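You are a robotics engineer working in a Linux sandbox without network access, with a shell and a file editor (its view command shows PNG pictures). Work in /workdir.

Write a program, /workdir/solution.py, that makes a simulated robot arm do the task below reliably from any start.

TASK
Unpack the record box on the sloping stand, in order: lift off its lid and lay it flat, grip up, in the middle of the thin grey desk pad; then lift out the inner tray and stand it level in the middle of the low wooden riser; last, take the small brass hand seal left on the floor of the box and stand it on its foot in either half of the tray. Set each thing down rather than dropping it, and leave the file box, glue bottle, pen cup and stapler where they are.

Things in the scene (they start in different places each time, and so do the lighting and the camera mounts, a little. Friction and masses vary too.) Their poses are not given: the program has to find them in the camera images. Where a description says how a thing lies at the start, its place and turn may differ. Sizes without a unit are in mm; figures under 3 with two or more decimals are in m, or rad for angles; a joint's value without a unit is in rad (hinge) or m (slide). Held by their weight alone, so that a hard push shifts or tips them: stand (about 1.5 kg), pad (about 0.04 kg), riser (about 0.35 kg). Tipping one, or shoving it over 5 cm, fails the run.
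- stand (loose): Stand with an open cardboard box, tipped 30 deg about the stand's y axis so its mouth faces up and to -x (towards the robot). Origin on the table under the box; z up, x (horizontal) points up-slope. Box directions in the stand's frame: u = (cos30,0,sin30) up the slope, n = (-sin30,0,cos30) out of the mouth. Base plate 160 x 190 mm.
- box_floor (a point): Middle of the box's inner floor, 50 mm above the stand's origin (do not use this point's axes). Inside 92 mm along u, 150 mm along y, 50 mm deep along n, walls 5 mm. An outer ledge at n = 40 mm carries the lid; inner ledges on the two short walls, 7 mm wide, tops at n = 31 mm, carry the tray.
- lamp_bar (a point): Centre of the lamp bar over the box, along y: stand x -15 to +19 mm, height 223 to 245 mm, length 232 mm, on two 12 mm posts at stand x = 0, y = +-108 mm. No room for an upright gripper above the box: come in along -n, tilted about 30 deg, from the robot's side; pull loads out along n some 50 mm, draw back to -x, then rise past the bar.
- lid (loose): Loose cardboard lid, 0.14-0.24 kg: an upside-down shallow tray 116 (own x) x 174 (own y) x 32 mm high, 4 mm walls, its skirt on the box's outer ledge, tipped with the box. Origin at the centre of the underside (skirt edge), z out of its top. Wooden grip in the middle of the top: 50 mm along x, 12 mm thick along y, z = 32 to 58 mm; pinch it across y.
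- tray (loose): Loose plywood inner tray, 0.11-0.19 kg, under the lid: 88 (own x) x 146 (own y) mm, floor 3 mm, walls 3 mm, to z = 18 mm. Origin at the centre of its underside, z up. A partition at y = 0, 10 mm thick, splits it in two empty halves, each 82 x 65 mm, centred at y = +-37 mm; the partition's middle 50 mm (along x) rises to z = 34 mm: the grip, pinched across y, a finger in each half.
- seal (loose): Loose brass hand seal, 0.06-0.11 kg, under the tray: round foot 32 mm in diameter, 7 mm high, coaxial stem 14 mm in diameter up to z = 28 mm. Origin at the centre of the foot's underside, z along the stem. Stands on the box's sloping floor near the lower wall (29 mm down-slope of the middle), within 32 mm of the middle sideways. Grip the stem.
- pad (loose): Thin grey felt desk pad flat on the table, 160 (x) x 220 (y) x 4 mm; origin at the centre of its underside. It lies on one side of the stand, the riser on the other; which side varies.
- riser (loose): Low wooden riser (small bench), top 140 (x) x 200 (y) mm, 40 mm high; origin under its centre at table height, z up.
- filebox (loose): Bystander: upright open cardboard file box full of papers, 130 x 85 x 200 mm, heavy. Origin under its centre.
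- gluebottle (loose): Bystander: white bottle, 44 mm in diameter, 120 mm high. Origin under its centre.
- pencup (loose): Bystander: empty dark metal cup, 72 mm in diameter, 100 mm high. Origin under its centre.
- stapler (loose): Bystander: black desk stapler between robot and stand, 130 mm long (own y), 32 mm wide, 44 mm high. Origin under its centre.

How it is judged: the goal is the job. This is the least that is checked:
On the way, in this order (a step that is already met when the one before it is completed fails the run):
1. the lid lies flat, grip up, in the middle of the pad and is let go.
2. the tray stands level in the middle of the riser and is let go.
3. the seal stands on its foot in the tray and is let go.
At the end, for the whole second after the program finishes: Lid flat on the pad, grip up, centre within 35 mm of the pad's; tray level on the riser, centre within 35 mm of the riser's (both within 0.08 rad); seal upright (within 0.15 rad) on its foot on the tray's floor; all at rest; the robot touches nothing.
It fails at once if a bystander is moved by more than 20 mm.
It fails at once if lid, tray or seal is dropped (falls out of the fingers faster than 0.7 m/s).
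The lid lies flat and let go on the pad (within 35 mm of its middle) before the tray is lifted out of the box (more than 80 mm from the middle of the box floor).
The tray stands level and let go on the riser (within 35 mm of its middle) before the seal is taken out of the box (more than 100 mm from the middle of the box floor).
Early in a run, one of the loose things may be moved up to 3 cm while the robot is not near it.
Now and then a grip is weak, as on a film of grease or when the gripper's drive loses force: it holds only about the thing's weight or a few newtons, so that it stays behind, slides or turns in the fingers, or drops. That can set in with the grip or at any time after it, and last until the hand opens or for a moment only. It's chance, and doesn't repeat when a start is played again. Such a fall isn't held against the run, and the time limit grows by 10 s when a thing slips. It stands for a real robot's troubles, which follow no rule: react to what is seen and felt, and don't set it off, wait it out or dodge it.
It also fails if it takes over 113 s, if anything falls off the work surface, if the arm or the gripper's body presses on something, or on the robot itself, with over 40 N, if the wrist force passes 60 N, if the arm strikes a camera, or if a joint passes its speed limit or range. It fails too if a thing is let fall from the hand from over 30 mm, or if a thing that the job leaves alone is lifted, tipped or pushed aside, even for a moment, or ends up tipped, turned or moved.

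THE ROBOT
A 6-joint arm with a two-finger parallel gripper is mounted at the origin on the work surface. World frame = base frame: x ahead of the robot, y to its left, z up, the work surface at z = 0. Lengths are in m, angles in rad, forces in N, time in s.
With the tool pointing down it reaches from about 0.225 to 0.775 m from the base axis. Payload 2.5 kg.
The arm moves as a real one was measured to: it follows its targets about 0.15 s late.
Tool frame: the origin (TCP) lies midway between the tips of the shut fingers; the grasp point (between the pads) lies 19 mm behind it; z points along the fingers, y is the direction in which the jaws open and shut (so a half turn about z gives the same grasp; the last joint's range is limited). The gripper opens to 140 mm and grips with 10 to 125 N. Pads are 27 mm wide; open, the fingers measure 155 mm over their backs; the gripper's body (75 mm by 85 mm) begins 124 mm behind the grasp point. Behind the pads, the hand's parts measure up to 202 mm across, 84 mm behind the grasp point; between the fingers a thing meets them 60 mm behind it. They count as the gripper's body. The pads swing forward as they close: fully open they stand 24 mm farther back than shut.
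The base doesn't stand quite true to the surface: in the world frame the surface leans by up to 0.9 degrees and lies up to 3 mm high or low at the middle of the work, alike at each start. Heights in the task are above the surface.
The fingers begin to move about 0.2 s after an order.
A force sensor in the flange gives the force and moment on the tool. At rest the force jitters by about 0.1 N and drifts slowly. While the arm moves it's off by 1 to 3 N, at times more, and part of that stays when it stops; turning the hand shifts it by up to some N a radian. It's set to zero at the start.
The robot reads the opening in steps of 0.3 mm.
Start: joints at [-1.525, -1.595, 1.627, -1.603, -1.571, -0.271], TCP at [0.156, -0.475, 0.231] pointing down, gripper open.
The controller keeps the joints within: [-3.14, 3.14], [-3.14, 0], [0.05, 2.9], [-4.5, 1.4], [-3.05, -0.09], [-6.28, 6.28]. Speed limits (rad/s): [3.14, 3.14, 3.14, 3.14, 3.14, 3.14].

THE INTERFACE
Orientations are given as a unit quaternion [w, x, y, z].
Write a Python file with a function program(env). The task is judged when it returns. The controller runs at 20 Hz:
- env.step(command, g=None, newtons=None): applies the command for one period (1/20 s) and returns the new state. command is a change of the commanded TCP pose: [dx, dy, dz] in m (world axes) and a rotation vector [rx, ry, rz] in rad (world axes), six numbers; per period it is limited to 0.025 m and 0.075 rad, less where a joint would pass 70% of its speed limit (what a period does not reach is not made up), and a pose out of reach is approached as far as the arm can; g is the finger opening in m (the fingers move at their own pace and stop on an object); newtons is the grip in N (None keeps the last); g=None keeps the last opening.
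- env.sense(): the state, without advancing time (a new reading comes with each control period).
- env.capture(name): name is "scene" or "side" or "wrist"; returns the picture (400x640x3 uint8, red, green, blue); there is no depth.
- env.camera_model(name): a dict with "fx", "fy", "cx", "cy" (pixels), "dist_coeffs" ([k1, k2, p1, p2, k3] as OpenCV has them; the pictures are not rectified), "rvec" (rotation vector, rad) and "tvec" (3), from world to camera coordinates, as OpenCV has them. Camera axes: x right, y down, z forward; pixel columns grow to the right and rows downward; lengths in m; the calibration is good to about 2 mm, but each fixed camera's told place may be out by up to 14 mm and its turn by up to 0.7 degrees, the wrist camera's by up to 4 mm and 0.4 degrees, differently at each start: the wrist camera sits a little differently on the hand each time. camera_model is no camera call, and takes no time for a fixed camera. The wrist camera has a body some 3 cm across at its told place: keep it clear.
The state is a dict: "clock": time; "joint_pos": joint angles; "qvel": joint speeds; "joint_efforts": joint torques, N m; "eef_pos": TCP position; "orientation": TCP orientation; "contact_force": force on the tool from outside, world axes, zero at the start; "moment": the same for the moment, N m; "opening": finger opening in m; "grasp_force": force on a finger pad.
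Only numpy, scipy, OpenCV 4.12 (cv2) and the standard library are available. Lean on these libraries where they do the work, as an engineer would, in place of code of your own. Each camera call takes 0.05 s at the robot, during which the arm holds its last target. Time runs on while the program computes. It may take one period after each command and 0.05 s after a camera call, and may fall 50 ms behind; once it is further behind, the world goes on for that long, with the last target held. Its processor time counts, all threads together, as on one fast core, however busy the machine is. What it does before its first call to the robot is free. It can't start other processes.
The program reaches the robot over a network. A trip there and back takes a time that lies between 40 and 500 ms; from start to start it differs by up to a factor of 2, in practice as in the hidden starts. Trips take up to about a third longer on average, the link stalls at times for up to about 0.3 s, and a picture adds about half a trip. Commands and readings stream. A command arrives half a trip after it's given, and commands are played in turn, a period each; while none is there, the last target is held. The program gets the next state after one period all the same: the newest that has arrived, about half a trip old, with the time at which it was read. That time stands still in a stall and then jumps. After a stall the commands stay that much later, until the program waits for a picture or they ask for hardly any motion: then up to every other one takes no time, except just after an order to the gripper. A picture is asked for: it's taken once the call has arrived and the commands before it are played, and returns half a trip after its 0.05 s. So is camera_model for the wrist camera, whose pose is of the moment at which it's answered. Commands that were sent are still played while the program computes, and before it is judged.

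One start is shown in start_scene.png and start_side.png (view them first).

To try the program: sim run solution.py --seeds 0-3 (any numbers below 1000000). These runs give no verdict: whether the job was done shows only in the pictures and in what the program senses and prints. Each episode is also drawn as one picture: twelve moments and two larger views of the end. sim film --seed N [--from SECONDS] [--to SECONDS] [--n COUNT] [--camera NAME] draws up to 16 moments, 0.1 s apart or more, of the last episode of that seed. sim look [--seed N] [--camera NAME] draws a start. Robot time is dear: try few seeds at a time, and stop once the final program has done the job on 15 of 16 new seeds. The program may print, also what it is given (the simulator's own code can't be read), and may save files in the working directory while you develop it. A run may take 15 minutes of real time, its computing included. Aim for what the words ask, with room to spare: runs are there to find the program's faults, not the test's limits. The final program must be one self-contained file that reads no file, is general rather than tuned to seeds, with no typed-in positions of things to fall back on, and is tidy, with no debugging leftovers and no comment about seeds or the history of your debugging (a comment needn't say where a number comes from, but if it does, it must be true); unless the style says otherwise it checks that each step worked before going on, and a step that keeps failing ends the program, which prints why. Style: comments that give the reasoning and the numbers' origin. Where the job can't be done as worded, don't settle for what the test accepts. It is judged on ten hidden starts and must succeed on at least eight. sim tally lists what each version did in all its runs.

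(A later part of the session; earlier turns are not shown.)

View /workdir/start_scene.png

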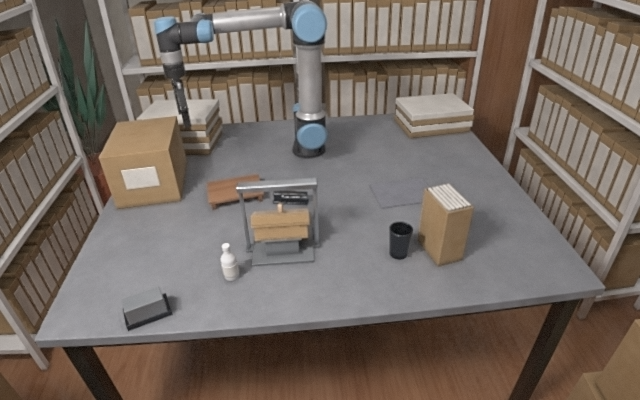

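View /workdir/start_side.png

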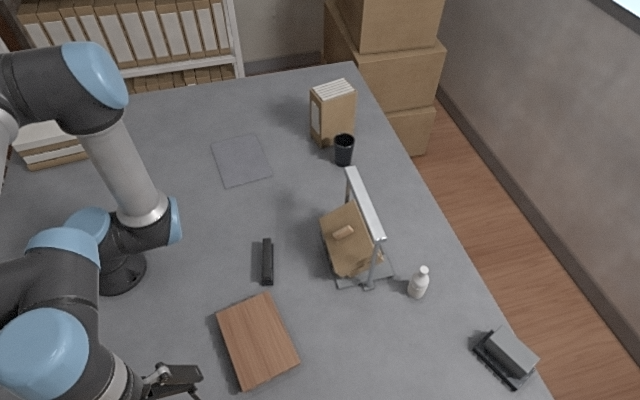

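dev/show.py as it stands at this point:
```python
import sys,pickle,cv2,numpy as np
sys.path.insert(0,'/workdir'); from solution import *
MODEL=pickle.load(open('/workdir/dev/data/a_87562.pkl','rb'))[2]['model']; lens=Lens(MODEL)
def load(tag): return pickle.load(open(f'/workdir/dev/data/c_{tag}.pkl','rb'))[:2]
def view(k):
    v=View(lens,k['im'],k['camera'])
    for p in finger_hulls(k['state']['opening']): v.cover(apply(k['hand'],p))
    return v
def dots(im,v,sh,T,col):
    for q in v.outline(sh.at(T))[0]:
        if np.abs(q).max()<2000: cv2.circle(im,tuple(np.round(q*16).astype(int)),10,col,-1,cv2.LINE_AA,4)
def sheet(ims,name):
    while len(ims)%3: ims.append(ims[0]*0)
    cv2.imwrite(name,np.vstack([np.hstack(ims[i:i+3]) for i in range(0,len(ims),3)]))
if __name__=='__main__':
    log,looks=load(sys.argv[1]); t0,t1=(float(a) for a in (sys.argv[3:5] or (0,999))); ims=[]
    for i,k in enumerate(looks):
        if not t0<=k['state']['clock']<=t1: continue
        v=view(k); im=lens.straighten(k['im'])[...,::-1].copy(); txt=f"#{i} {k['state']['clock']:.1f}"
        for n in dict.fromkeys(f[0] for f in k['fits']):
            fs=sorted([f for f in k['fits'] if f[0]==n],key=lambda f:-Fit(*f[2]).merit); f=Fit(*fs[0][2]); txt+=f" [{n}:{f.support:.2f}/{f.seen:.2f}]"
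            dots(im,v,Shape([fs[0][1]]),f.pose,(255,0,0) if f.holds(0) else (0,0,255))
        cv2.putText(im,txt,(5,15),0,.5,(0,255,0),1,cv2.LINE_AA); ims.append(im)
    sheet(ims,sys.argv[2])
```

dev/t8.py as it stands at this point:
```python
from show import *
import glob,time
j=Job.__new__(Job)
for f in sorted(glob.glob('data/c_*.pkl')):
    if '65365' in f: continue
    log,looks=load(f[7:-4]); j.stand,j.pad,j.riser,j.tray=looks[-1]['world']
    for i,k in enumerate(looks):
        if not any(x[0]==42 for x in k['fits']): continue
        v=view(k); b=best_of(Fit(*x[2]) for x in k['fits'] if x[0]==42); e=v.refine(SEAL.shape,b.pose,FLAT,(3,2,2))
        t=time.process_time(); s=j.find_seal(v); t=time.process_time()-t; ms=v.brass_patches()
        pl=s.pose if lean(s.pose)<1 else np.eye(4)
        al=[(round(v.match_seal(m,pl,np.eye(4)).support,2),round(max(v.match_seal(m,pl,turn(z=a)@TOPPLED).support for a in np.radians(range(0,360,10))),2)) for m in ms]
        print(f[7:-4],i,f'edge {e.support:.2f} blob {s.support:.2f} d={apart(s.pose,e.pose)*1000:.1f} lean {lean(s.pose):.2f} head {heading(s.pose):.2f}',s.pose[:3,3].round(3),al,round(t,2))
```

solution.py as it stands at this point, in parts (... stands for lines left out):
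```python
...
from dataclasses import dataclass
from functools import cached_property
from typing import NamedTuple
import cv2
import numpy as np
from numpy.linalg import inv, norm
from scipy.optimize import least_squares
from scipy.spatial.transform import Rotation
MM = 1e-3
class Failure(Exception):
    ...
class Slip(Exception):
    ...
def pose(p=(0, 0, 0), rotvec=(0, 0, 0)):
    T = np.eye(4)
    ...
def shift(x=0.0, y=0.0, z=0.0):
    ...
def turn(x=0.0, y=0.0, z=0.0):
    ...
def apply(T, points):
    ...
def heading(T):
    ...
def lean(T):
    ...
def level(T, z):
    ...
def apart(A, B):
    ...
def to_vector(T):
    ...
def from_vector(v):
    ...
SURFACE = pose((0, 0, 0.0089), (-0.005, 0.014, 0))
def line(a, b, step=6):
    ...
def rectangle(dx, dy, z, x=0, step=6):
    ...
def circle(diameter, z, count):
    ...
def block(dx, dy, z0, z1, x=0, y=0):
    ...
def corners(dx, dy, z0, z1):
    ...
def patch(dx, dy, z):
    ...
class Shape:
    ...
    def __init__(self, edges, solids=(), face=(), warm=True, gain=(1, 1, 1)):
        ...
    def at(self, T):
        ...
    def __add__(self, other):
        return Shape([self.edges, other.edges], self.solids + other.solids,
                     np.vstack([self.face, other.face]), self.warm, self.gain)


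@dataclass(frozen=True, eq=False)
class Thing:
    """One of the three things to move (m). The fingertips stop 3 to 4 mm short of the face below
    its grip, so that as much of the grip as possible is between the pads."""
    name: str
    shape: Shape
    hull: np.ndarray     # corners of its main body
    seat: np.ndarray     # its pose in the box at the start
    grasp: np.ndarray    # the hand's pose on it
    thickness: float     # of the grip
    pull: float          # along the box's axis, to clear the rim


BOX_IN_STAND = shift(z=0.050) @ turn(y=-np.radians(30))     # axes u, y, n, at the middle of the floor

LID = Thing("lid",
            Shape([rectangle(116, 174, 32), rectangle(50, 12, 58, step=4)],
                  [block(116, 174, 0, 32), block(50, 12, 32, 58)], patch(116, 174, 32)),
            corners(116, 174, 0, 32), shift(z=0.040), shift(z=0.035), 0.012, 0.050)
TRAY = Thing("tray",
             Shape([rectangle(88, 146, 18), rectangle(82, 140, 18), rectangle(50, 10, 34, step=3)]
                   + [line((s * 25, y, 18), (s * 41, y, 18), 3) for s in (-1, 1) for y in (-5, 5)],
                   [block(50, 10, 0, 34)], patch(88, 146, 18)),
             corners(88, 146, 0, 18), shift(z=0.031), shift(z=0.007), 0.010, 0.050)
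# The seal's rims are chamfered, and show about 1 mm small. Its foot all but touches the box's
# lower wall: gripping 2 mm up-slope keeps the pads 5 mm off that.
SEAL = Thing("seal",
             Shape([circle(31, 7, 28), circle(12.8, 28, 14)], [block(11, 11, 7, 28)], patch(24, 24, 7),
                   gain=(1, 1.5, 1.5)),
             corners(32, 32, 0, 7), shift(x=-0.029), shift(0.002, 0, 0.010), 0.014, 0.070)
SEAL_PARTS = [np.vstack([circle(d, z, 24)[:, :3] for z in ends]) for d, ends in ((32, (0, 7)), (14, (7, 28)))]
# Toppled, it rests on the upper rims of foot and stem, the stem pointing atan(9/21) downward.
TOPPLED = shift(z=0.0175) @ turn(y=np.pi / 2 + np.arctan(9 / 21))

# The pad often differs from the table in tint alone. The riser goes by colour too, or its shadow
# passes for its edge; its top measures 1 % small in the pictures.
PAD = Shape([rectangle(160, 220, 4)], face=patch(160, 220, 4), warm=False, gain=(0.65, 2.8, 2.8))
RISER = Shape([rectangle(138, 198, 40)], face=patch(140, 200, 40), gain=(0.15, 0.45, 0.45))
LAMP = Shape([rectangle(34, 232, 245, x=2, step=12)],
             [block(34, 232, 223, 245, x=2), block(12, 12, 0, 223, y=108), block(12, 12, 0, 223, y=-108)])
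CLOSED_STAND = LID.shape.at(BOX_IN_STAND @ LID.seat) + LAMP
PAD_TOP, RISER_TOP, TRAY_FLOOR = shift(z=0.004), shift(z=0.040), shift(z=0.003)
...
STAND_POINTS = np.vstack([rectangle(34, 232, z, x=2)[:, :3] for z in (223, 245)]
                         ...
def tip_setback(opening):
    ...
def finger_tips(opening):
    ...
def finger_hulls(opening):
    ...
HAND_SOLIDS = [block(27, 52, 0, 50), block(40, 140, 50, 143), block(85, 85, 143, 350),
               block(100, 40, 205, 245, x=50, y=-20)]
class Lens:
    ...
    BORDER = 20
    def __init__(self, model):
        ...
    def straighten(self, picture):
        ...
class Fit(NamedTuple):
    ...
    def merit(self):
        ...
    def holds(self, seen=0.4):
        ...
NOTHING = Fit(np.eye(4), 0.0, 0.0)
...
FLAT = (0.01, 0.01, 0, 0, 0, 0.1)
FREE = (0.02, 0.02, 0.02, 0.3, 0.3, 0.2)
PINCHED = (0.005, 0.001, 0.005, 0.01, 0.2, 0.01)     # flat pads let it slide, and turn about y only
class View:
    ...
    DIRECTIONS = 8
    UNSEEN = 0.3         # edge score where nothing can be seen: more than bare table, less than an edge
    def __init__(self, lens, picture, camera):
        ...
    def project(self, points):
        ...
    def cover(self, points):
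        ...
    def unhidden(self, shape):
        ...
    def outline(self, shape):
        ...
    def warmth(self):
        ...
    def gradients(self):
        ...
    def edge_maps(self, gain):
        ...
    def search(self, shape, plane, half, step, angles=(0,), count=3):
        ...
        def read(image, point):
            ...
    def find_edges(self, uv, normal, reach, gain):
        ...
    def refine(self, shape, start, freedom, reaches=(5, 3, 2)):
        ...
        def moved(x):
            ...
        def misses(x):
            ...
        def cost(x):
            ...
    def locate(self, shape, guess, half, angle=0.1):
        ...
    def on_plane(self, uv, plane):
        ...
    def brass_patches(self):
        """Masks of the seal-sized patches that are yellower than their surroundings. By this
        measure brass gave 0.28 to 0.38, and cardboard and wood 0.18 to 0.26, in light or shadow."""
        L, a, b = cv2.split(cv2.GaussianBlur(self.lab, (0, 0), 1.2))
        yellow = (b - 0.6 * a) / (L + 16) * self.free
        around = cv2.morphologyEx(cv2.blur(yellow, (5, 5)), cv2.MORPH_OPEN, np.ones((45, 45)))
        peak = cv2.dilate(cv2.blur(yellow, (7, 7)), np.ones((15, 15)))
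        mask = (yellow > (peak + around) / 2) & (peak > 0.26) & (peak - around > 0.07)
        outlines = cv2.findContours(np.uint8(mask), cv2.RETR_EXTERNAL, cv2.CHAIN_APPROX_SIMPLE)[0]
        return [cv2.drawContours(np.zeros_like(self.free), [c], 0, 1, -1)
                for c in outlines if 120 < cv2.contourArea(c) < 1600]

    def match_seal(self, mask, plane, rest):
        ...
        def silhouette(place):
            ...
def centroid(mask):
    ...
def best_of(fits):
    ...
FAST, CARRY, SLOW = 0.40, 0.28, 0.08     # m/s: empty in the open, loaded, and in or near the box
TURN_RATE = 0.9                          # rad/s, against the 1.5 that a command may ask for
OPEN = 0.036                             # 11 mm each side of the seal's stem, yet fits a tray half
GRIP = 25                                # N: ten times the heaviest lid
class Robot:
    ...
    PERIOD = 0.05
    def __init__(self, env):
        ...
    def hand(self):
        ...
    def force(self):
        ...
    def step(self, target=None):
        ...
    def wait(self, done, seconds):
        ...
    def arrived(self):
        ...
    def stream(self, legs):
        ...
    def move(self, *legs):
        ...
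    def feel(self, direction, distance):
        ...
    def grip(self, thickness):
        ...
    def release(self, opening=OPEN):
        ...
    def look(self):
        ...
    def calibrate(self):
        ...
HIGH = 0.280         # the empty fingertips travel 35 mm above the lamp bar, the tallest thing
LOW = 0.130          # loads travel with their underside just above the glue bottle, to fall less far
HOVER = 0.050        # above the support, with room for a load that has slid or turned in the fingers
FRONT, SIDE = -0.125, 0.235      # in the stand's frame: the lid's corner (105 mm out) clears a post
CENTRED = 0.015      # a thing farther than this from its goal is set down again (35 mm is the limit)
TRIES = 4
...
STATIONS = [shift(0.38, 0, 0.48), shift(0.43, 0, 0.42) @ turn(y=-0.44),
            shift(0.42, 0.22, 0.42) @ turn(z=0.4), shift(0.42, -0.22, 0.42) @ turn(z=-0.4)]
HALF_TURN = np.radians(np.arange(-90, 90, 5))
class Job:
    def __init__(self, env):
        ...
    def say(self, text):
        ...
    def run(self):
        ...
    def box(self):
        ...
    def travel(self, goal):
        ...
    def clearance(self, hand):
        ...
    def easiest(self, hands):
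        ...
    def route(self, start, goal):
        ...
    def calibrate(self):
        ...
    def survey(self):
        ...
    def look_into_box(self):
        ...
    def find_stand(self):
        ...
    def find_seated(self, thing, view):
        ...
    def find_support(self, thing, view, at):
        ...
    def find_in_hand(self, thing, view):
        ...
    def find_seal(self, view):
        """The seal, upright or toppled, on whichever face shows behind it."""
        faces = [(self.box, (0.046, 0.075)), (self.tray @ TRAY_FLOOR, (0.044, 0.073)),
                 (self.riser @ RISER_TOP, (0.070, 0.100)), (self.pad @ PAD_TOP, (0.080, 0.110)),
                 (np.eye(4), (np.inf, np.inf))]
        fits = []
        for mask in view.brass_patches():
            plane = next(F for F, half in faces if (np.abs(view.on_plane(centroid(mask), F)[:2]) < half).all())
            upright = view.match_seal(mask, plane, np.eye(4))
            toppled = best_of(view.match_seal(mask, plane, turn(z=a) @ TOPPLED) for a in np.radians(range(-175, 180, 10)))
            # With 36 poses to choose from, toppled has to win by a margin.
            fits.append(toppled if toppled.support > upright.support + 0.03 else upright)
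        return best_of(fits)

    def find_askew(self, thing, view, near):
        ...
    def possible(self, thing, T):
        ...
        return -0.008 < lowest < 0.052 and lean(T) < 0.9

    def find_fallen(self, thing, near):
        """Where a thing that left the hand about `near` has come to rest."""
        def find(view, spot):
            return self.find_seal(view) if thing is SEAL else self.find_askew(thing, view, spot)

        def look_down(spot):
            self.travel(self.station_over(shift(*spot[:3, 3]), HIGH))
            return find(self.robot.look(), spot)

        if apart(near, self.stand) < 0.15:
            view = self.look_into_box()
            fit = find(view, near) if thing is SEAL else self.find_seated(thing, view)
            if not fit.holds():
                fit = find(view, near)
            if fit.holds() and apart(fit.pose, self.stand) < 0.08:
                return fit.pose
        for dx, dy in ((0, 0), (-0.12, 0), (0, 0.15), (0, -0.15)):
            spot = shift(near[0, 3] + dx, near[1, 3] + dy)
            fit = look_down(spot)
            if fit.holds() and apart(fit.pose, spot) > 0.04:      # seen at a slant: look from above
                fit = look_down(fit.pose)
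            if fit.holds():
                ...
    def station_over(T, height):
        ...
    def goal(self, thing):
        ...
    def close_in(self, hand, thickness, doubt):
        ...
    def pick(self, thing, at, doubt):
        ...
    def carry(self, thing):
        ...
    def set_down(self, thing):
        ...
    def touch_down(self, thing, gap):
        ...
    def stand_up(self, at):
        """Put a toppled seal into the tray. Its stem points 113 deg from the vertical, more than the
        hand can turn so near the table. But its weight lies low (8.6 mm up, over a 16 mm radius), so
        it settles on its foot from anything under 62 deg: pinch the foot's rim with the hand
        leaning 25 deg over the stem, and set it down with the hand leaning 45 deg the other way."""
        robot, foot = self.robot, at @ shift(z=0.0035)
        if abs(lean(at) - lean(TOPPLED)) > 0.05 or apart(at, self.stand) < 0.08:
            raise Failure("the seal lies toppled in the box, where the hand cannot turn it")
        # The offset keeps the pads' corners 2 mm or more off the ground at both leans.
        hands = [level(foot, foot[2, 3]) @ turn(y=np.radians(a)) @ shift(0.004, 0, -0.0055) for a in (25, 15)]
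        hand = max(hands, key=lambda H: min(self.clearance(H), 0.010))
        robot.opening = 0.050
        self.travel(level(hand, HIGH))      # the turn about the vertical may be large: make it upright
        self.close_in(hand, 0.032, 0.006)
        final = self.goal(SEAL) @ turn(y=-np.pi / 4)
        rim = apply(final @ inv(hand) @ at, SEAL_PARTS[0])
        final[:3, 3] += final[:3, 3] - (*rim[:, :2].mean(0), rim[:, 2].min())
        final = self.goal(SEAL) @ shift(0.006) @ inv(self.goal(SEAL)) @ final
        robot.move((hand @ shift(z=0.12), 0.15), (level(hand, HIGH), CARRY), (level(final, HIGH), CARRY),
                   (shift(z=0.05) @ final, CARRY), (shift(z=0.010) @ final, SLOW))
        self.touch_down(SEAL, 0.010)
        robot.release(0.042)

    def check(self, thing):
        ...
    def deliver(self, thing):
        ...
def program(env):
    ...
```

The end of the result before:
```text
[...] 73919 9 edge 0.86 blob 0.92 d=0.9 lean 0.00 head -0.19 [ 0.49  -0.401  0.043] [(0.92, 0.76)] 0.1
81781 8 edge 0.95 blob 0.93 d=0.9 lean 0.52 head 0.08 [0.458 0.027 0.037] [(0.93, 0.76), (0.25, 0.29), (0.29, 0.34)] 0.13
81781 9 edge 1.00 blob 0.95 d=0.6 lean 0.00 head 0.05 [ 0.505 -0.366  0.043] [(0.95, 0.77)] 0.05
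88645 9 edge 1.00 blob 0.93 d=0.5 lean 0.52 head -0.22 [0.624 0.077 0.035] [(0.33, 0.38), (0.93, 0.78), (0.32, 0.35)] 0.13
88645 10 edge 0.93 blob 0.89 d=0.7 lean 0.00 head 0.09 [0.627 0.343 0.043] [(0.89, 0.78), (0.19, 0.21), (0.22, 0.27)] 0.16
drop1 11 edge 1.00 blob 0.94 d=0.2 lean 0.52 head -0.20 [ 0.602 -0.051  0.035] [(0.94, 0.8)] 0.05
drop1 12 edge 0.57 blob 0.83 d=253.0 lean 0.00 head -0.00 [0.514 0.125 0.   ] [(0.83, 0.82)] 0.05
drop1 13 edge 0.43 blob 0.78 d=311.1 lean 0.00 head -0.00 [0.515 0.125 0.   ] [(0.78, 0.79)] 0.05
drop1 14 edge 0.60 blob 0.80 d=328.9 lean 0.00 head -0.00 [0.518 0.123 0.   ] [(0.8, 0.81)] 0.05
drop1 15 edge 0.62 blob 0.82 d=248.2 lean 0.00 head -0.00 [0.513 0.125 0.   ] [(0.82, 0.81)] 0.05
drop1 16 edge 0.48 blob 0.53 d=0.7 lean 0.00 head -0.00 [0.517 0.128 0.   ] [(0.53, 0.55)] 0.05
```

```bash
cd /workdir/dev; python3 -c "
from show import *
log,looks=load('drop1'); j=Job.__new__(Job); j.stand,j.pad,j.riser,j.tray=looks[-1]['world']
R=[[],[],[]]
for k in looks[12:]:
    v=view(k); m=v.brass_patches()[0]; c=centroid(m).round().astype(int)
    z=lambda im: cv2.resize(im[c[1]-25:c[1]+25,c[0]-25:c[0]+25],None,fx=7,fy=7,interpolation=cv2.INTER_CUBIC)
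    im=z(lens.straighten(k['im'])[...,::-1]); R[0].append(im.copy()); R[1].append(z(np.dstack([m*255]*3)))
    f=best_of(v.match_seal(m,np.eye(4),turn(z=a)@TOPPLED) for a in np.radians(range(0,360,10))); print(heading(f.pose),f.pose[:3,3],k['camera'][:3,3])
    for q in v.project(apply(f.pose,np.vstack(SEAL_PARTS))): cv2.circle(im,tuple(np.int32((q-c+25)*7+3)),2,(255,0,0),-1)
    R[2].append(im)
cv2.imwrite('../m1.png',np.vstack([np.hstack(r) for r in R]))
"
```

View /workdir/m1.png

```text
-1.396263401595464 [0.51366932 0.13616779 0.0175    ] [0.55257651 0.32267832 0.38701254]
-1.5707963267948968 [0.51594315 0.13552729 0.0175    ] [0.55053646 0.29350695 0.50393241]
-1.396263401595464 [0.51478403 0.13378154 0.0175    ] [0.43056552 0.29349945 0.50399805]
-1.396263401595464 [0.51319941 0.13622409 0.0175    ] [0.55048993 0.44346685 0.50393953]
0.6981317007977318 [0.51092848 0.12238577 0.0175    ] [0.55051863 0.14354719 0.50398072]
```

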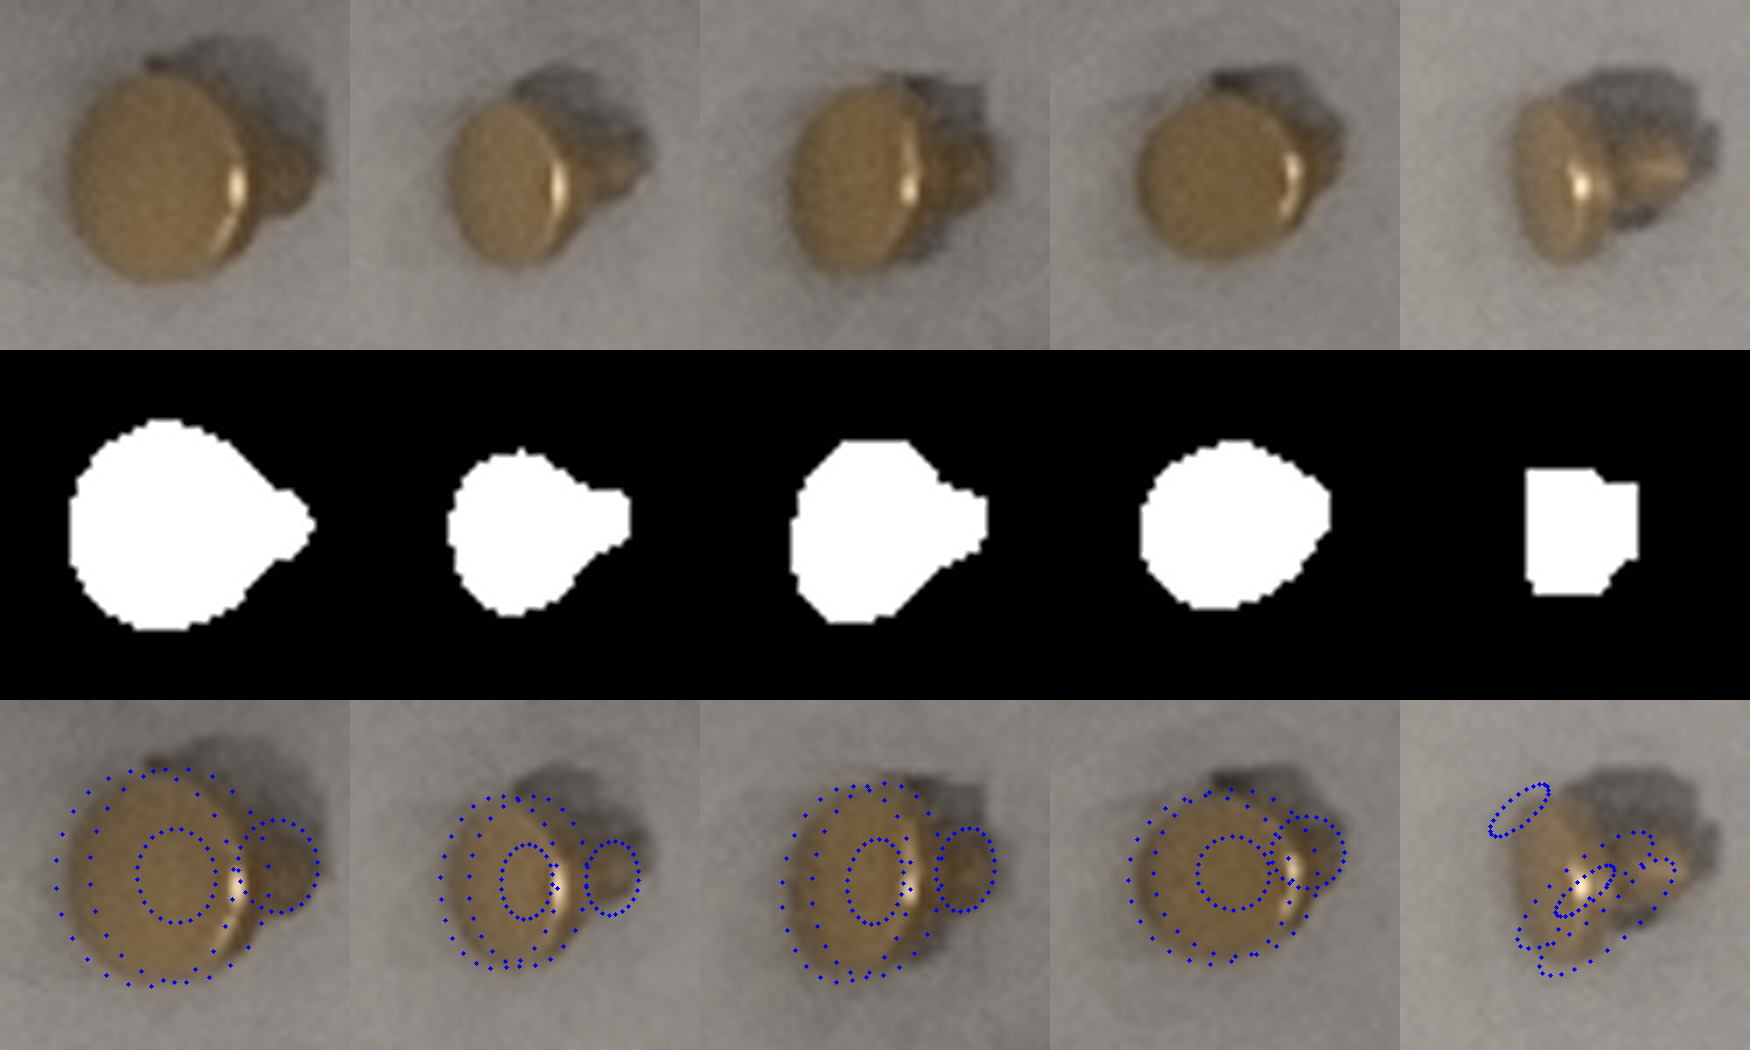

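```bash
cd /workdir; cat > dev/ed.py <<'E'
s=open('/workdir/solution.py').read()
def rep(a,b):
    global s
    assert s.count(a)==1,(s.count(a),a); s=s.replace(a,b)
def between(a,b,new):
    global s
    i=s.index(a); j=s.index(b,i); s=s[:i]+new+s[j:]
def save(): open('/workdir/solution.py','w').write(s)
E
python3 - <<'E'
import sys; sys.path.insert(0,'/workdir/dev')
from ed import *
rep('''        """Masks of the seal-sized patches that are yellower than their surroundings. By this
        measure brass gave 0.28 to 0.38, and cardboard and wood 0.18 to 0.26, in light or shadow."""''','''        """Masks of the seal-sized patches that are yellower than their surroundings, cut at half
        the difference. In the pictures brass stood out from cardboard and wood by 0.1 or more on
        this measure, which shadows hardly change."""''')
rep("mask = (yellow > (peak + around) / 2) & (peak > 0.26) & (peak - around > 0.07)","mask = (yellow > (peak + around) / 2) & (peak - around > 0.065)")
rep("np.ones((15, 15)))","np.ones((25, 25)))")
rep("for d, ends in ((32, (0, 7)), (14, (7, 28)))]","for d, ends in ((30, (1, 6)), (13, (6, 27)))]")
rep("SEAL_PARTS = [","# Foot and stem for drawing its silhouette, slim by the chamfer and the half pixel that drawing adds.\nSEAL_PARTS = [")
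rep('''            toppled = best_of(view.match_seal(mask, plane, turn(z=a) @ TOPPLED) for a in np.radians(range(-175, 180, 10)))
            # With 36 poses to choose from, toppled has to win by a margin.
            fits.append(toppled if toppled.support > upright.support + 0.03 else upright)
''','''            if upright.support < 0.5:
                continue
            # From behind, a toppled seal is round too; only an upright one shows both its circles.
            rims = view.refine(SEAL.shape, upright.pose, FLAT, (3, 2, 2))
            fits.append(upright._replace(support=(upright.support + rims.support) / 2))
            fits += [view.match_seal(mask, plane, turn(z=a) @ TOPPLED) for a in np.radians(range(-175, 180, 10))]
''')
rep('''        def look_down(spot):
            self.travel(self.station_over(shift(*spot[:3, 3]), HIGH))
            return find(self.robot.look(), spot)
''','''        def look_down(spot, height):
            stations = [self.station_over(shift(*spot[:3, 3]), z) for z in (height, HIGH)]
            self.travel(stations[0] if self.clearance(stations[0]) > 0.015 else stations[1])
            return find(self.robot.look(), spot)
''')
rep('''            fit = look_down(spot)
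            if fit.holds() and apart(fit.pose, spot) > 0.04:      # seen at a slant: look from above
                fit = look_down(fit.pose)
''','''            fit = look_down(spot, HIGH)
            if fit.holds():      # too far off and too slanted to grip by: look again from close above
                fit = look_down(fit.pose, 0.21)
''')
rep('''        rim = apply(final @ inv(hand) @ at, SEAL_PARTS[0])
        final[:3, 3] += final[:3, 3] - (*rim[:, :2].mean(0), rim[:, 2].min())
        final = self.goal(SEAL) @ shift(0.006) @ inv(self.goal(SEAL)) @ final
''','''        rim = apply(final @ inv(hand) @ at, circle(32, 0, 24)[:, :3])
        final[:3, 3] += apply(self.goal(SEAL), (0.016, 0, 0)) - rim[rim[:, 2].argmin()]      # the point it pivots on
''')
save()
E
cd dev; python3 t8.py
```

```text
19094 9 edge 1.00 blob 0.89 d=1.1 lean 0.52 head -0.51 [0.632 0.01  0.035] [(0.51, 0.57), (0.19, 0.28), (0.25, 0.39), (0.8, 0.76), (0.35, 0.42), (0.23, 0.27), (0.27, 0.34), (0.28, 0.36), (0.24, 0.28), (0.27, 0.36), (0.33, 0.42), (0.26, 0.31)] 0.1
19094 10 edge 1.00 blob 0.97 d=0.5 lean 0.00 head -0.02 [ 0.515 -0.231  0.043] [(0.41, 0.5), (0.95, 0.74), (0.54, 0.59)] 0.12
21635 12 edge 0.93 blob 0.95 d=0.3 lean 0.52 head 0.57 [0.456 0.118 0.035] [(0.38, 0.41), (0.91, 0.77), (0.24, 0.27)] 0.08
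21635 13 edge 0.90 blob 0.91 d=1.1 lean 0.00 head 0.17 [0.528 0.377 0.043] [(0.39, 0.39), (0.29, 0.41), (0.23, 0.35), (0.29, 0.41), (0.93, 0.75), (0.07, 0.07), (0.46, 0.52)] 0.07
42051 11 edge 0.95 blob 0.92 d=0.6 lean 0.52 head -0.01 [ 0.596 -0.044  0.037] [(0.28, 0.4), (0.88, 0.76), (0.15, 0.18), (0.24, 0.29), (0.27, 0.33), (0.53, 0.53)] 0.07
42051 12 edge 1.00 blob 0.94 d=1.0 lean 0.00 head -0.09 [ 0.339 -0.231  0.043] [(0.75, 0.8), (0.87, 0.75), (0.03, 0.04)] 0.11
42943 10 edge 1.00 blob 0.91 d=0.3 lean 0.52 head -0.12 [ 0.674 -0.006  0.037] [(0.3, 0.37), (0.68, 0.64), (0.19, 0.27), (0.38, 0.42), (0.81, 0.76), (0.18, 0.2), (0.27, 0.33), (0.34, 0.43)] 0.13
42943 11 edge 0.93 blob 0.95 d=0.6 lean 0.00 head -0.16 [0.57  0.247 0.043] [(0.51, 0.56), (0.96, 0.74)] 0.11
42943 12 edge 0.93 blob 0.95 d=0.7 lean 0.00 head -0.16 [0.57  0.248 0.043] [(0.66, 0.66), (0.44, 0.56), (0.97, 0.73), (0.3, 0.34), (0.27, 0.35), (0.31, 0.39), (0.17, 0.21)] 0.12
64682 8 edge 1.00 blob 0.91 d=0.9 lean 0.52 head -0.25 [0.462 0.168 0.035] [(0.36, 0.44), (0.53, 0.58), (0.39, 0.47), (0.82, 0.75), (0.14, 0.16), (0.19, 0.29), (0.21, 0.24), (0.2, 0.23), (0.26, 0.35)] 0.08
64682 9 edge 0.98 blob 0.96 d=0.9 lean 0.00 head -0.19 [ 0.555 -0.331  0.043] [(0.3, 0.43), (0.24, 0.36), (0.18, 0.25), (0.95, 0.74)] 0.06
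67892 8 edge 0.90 blob 0.91 d=0.6 lean 0.52 head 0.02 [ 0.518 -0.032  0.036] [(0.45, 0.59), (0.18, 0.28), (0.83, 0.79), (0.21, 0.26), (0.27, 0.32), (0.46, 0.46), (0.22, 0.27), (0.2, 0.23), (0.39, 0.53), (0.37, 0.47)] 0.18
67892 9 edge 0.88 blob 0.91 d=0.7 lean 0.00 head -0.10 [0.376 0.321 0.043] [(0.91, 0.75), (0.24, 0.32)] 0.06
73919 8 edge 1.00 blob 0.91 d=0.1 lean 0.52 head -0.14 [0.556 0.125 0.035] [(0.19, 0.27), (0.11, 0.17), (0.24, 0.36), (0.81, 0.75), (0.21, 0.28), (0.27, 0.34), (0.24, 0.29)] 0.07
73919 9 edge 0.86 blob 0.90 d=0.9 lean 0.00 head -0.19 [ 0.49  -0.401  0.043] [(0.35, 0.46), (0.63, 0.64), (0.92, 0.76)] 0.11
81781 8 edge 0.95 blob 0.93 d=0.9 lean 0.52 head 0.08 [0.458 0.027 0.037] [(0.9, 0.75), (0.28, 0.36), (0.13, 0.16), (0.27, 0.35), (0.31, 0.37), (0.22, 0.26)] 0.07
81781 9 edge 1.00 blob 0.95 d=0.6 lean 0.00 head 0.05 [ 0.505 -0.366  0.043] [(0.19, 0.24), (0.91, 0.75)] 0.06
88645 9 edge 1.00 blob 0.94 d=0.3 lean 0.52 head -0.22 [0.624 0.078 0.035] [(0.17, 0.21), (0.44, 0.57), (0.35, 0.41), (0.36, 0.42), (0.42, 0.5), (0.89, 0.76), (0.22, 0.26), (0.5, 0.55), (0.3, 0.35), (0.25, 0.3), (0.24, 0.29), (0.26, 0.3), (0.35, 0.49), (0.17, 0.24)] 0.14
88645 10 edge 0.93 blob 0.89 d=0.6 lean 0.00 head 0.09 [0.627 0.343 0.043] [(0.23, 0.29), (0.3, 0.33), (0.34, 0.43), (0.85, 0.75), (0.25, 0.29), (0.22, 0.27), (0.35, 0.44), (0.3, 0.56)] 0.08
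drop1 11 edge 1.00 blob 0.95 d=0.2 lean 0.52 head -0.20 [ 0.602 -0.051  0.035] [(0.32, 0.45), (0.0, 0.0), (0.24, 0.35), (0.89, 0.79), (0.28, 0.33), (0.23, 0.27)] 0.07
drop1 12 edge 0.57 blob 0.91 d=241.5 lean 1.98 head -1.48 [0.514 0.136 0.018] [(0.36, 0.45), (0.89, 0.91), (0.39, 0.51), (0.17, 0.21)] 0.06
drop1 13 edge 0.43 blob 0.88 d=300.5 lean 1.98 head -1.48 [0.515 0.136 0.018] [(0.5, 0.6), (0.24, 0.36), (0.4, 0.49), (0.84, 0.87), (0.42, 0.52), (0.32, 0.43), (0.41, 0.5), (0.53, 0.67), (0.04, 0.05), (0.38, 0.45)] 0.08
drop1 14 edge 0.60 blob 0.90 d=318.2 lean 1.98 head -1.48 [0.515 0.134 0.018] [(0.48, 0.57), (0.3, 0.33), (0.52, 0.55), (0.23, 0.26), (0.86, 0.88), (0.04, 0.06), (0.36, 0.44)] 0.12
drop1 15 edge 0.62 blob 0.92 d=236.6 lean 1.98 head -1.48 [0.514 0.136 0.018] [(0.32, 0.42), (0.9, 0.91), (0.33, 0.4), (0.1, 0.12), (0.53, 0.58)] 0.13
drop1 16 edge 0.48 blob 0.88 d=6.1 lean 1.98 head -1.48 [0.518 0.134 0.018] [(0.72, 0.87), (0.36, 0.43), (0.26, 0.3), (0.34, 0.43), (0.41, 0.49), (0.41, 0.49), (0.64, 0.67)] 0.25
```

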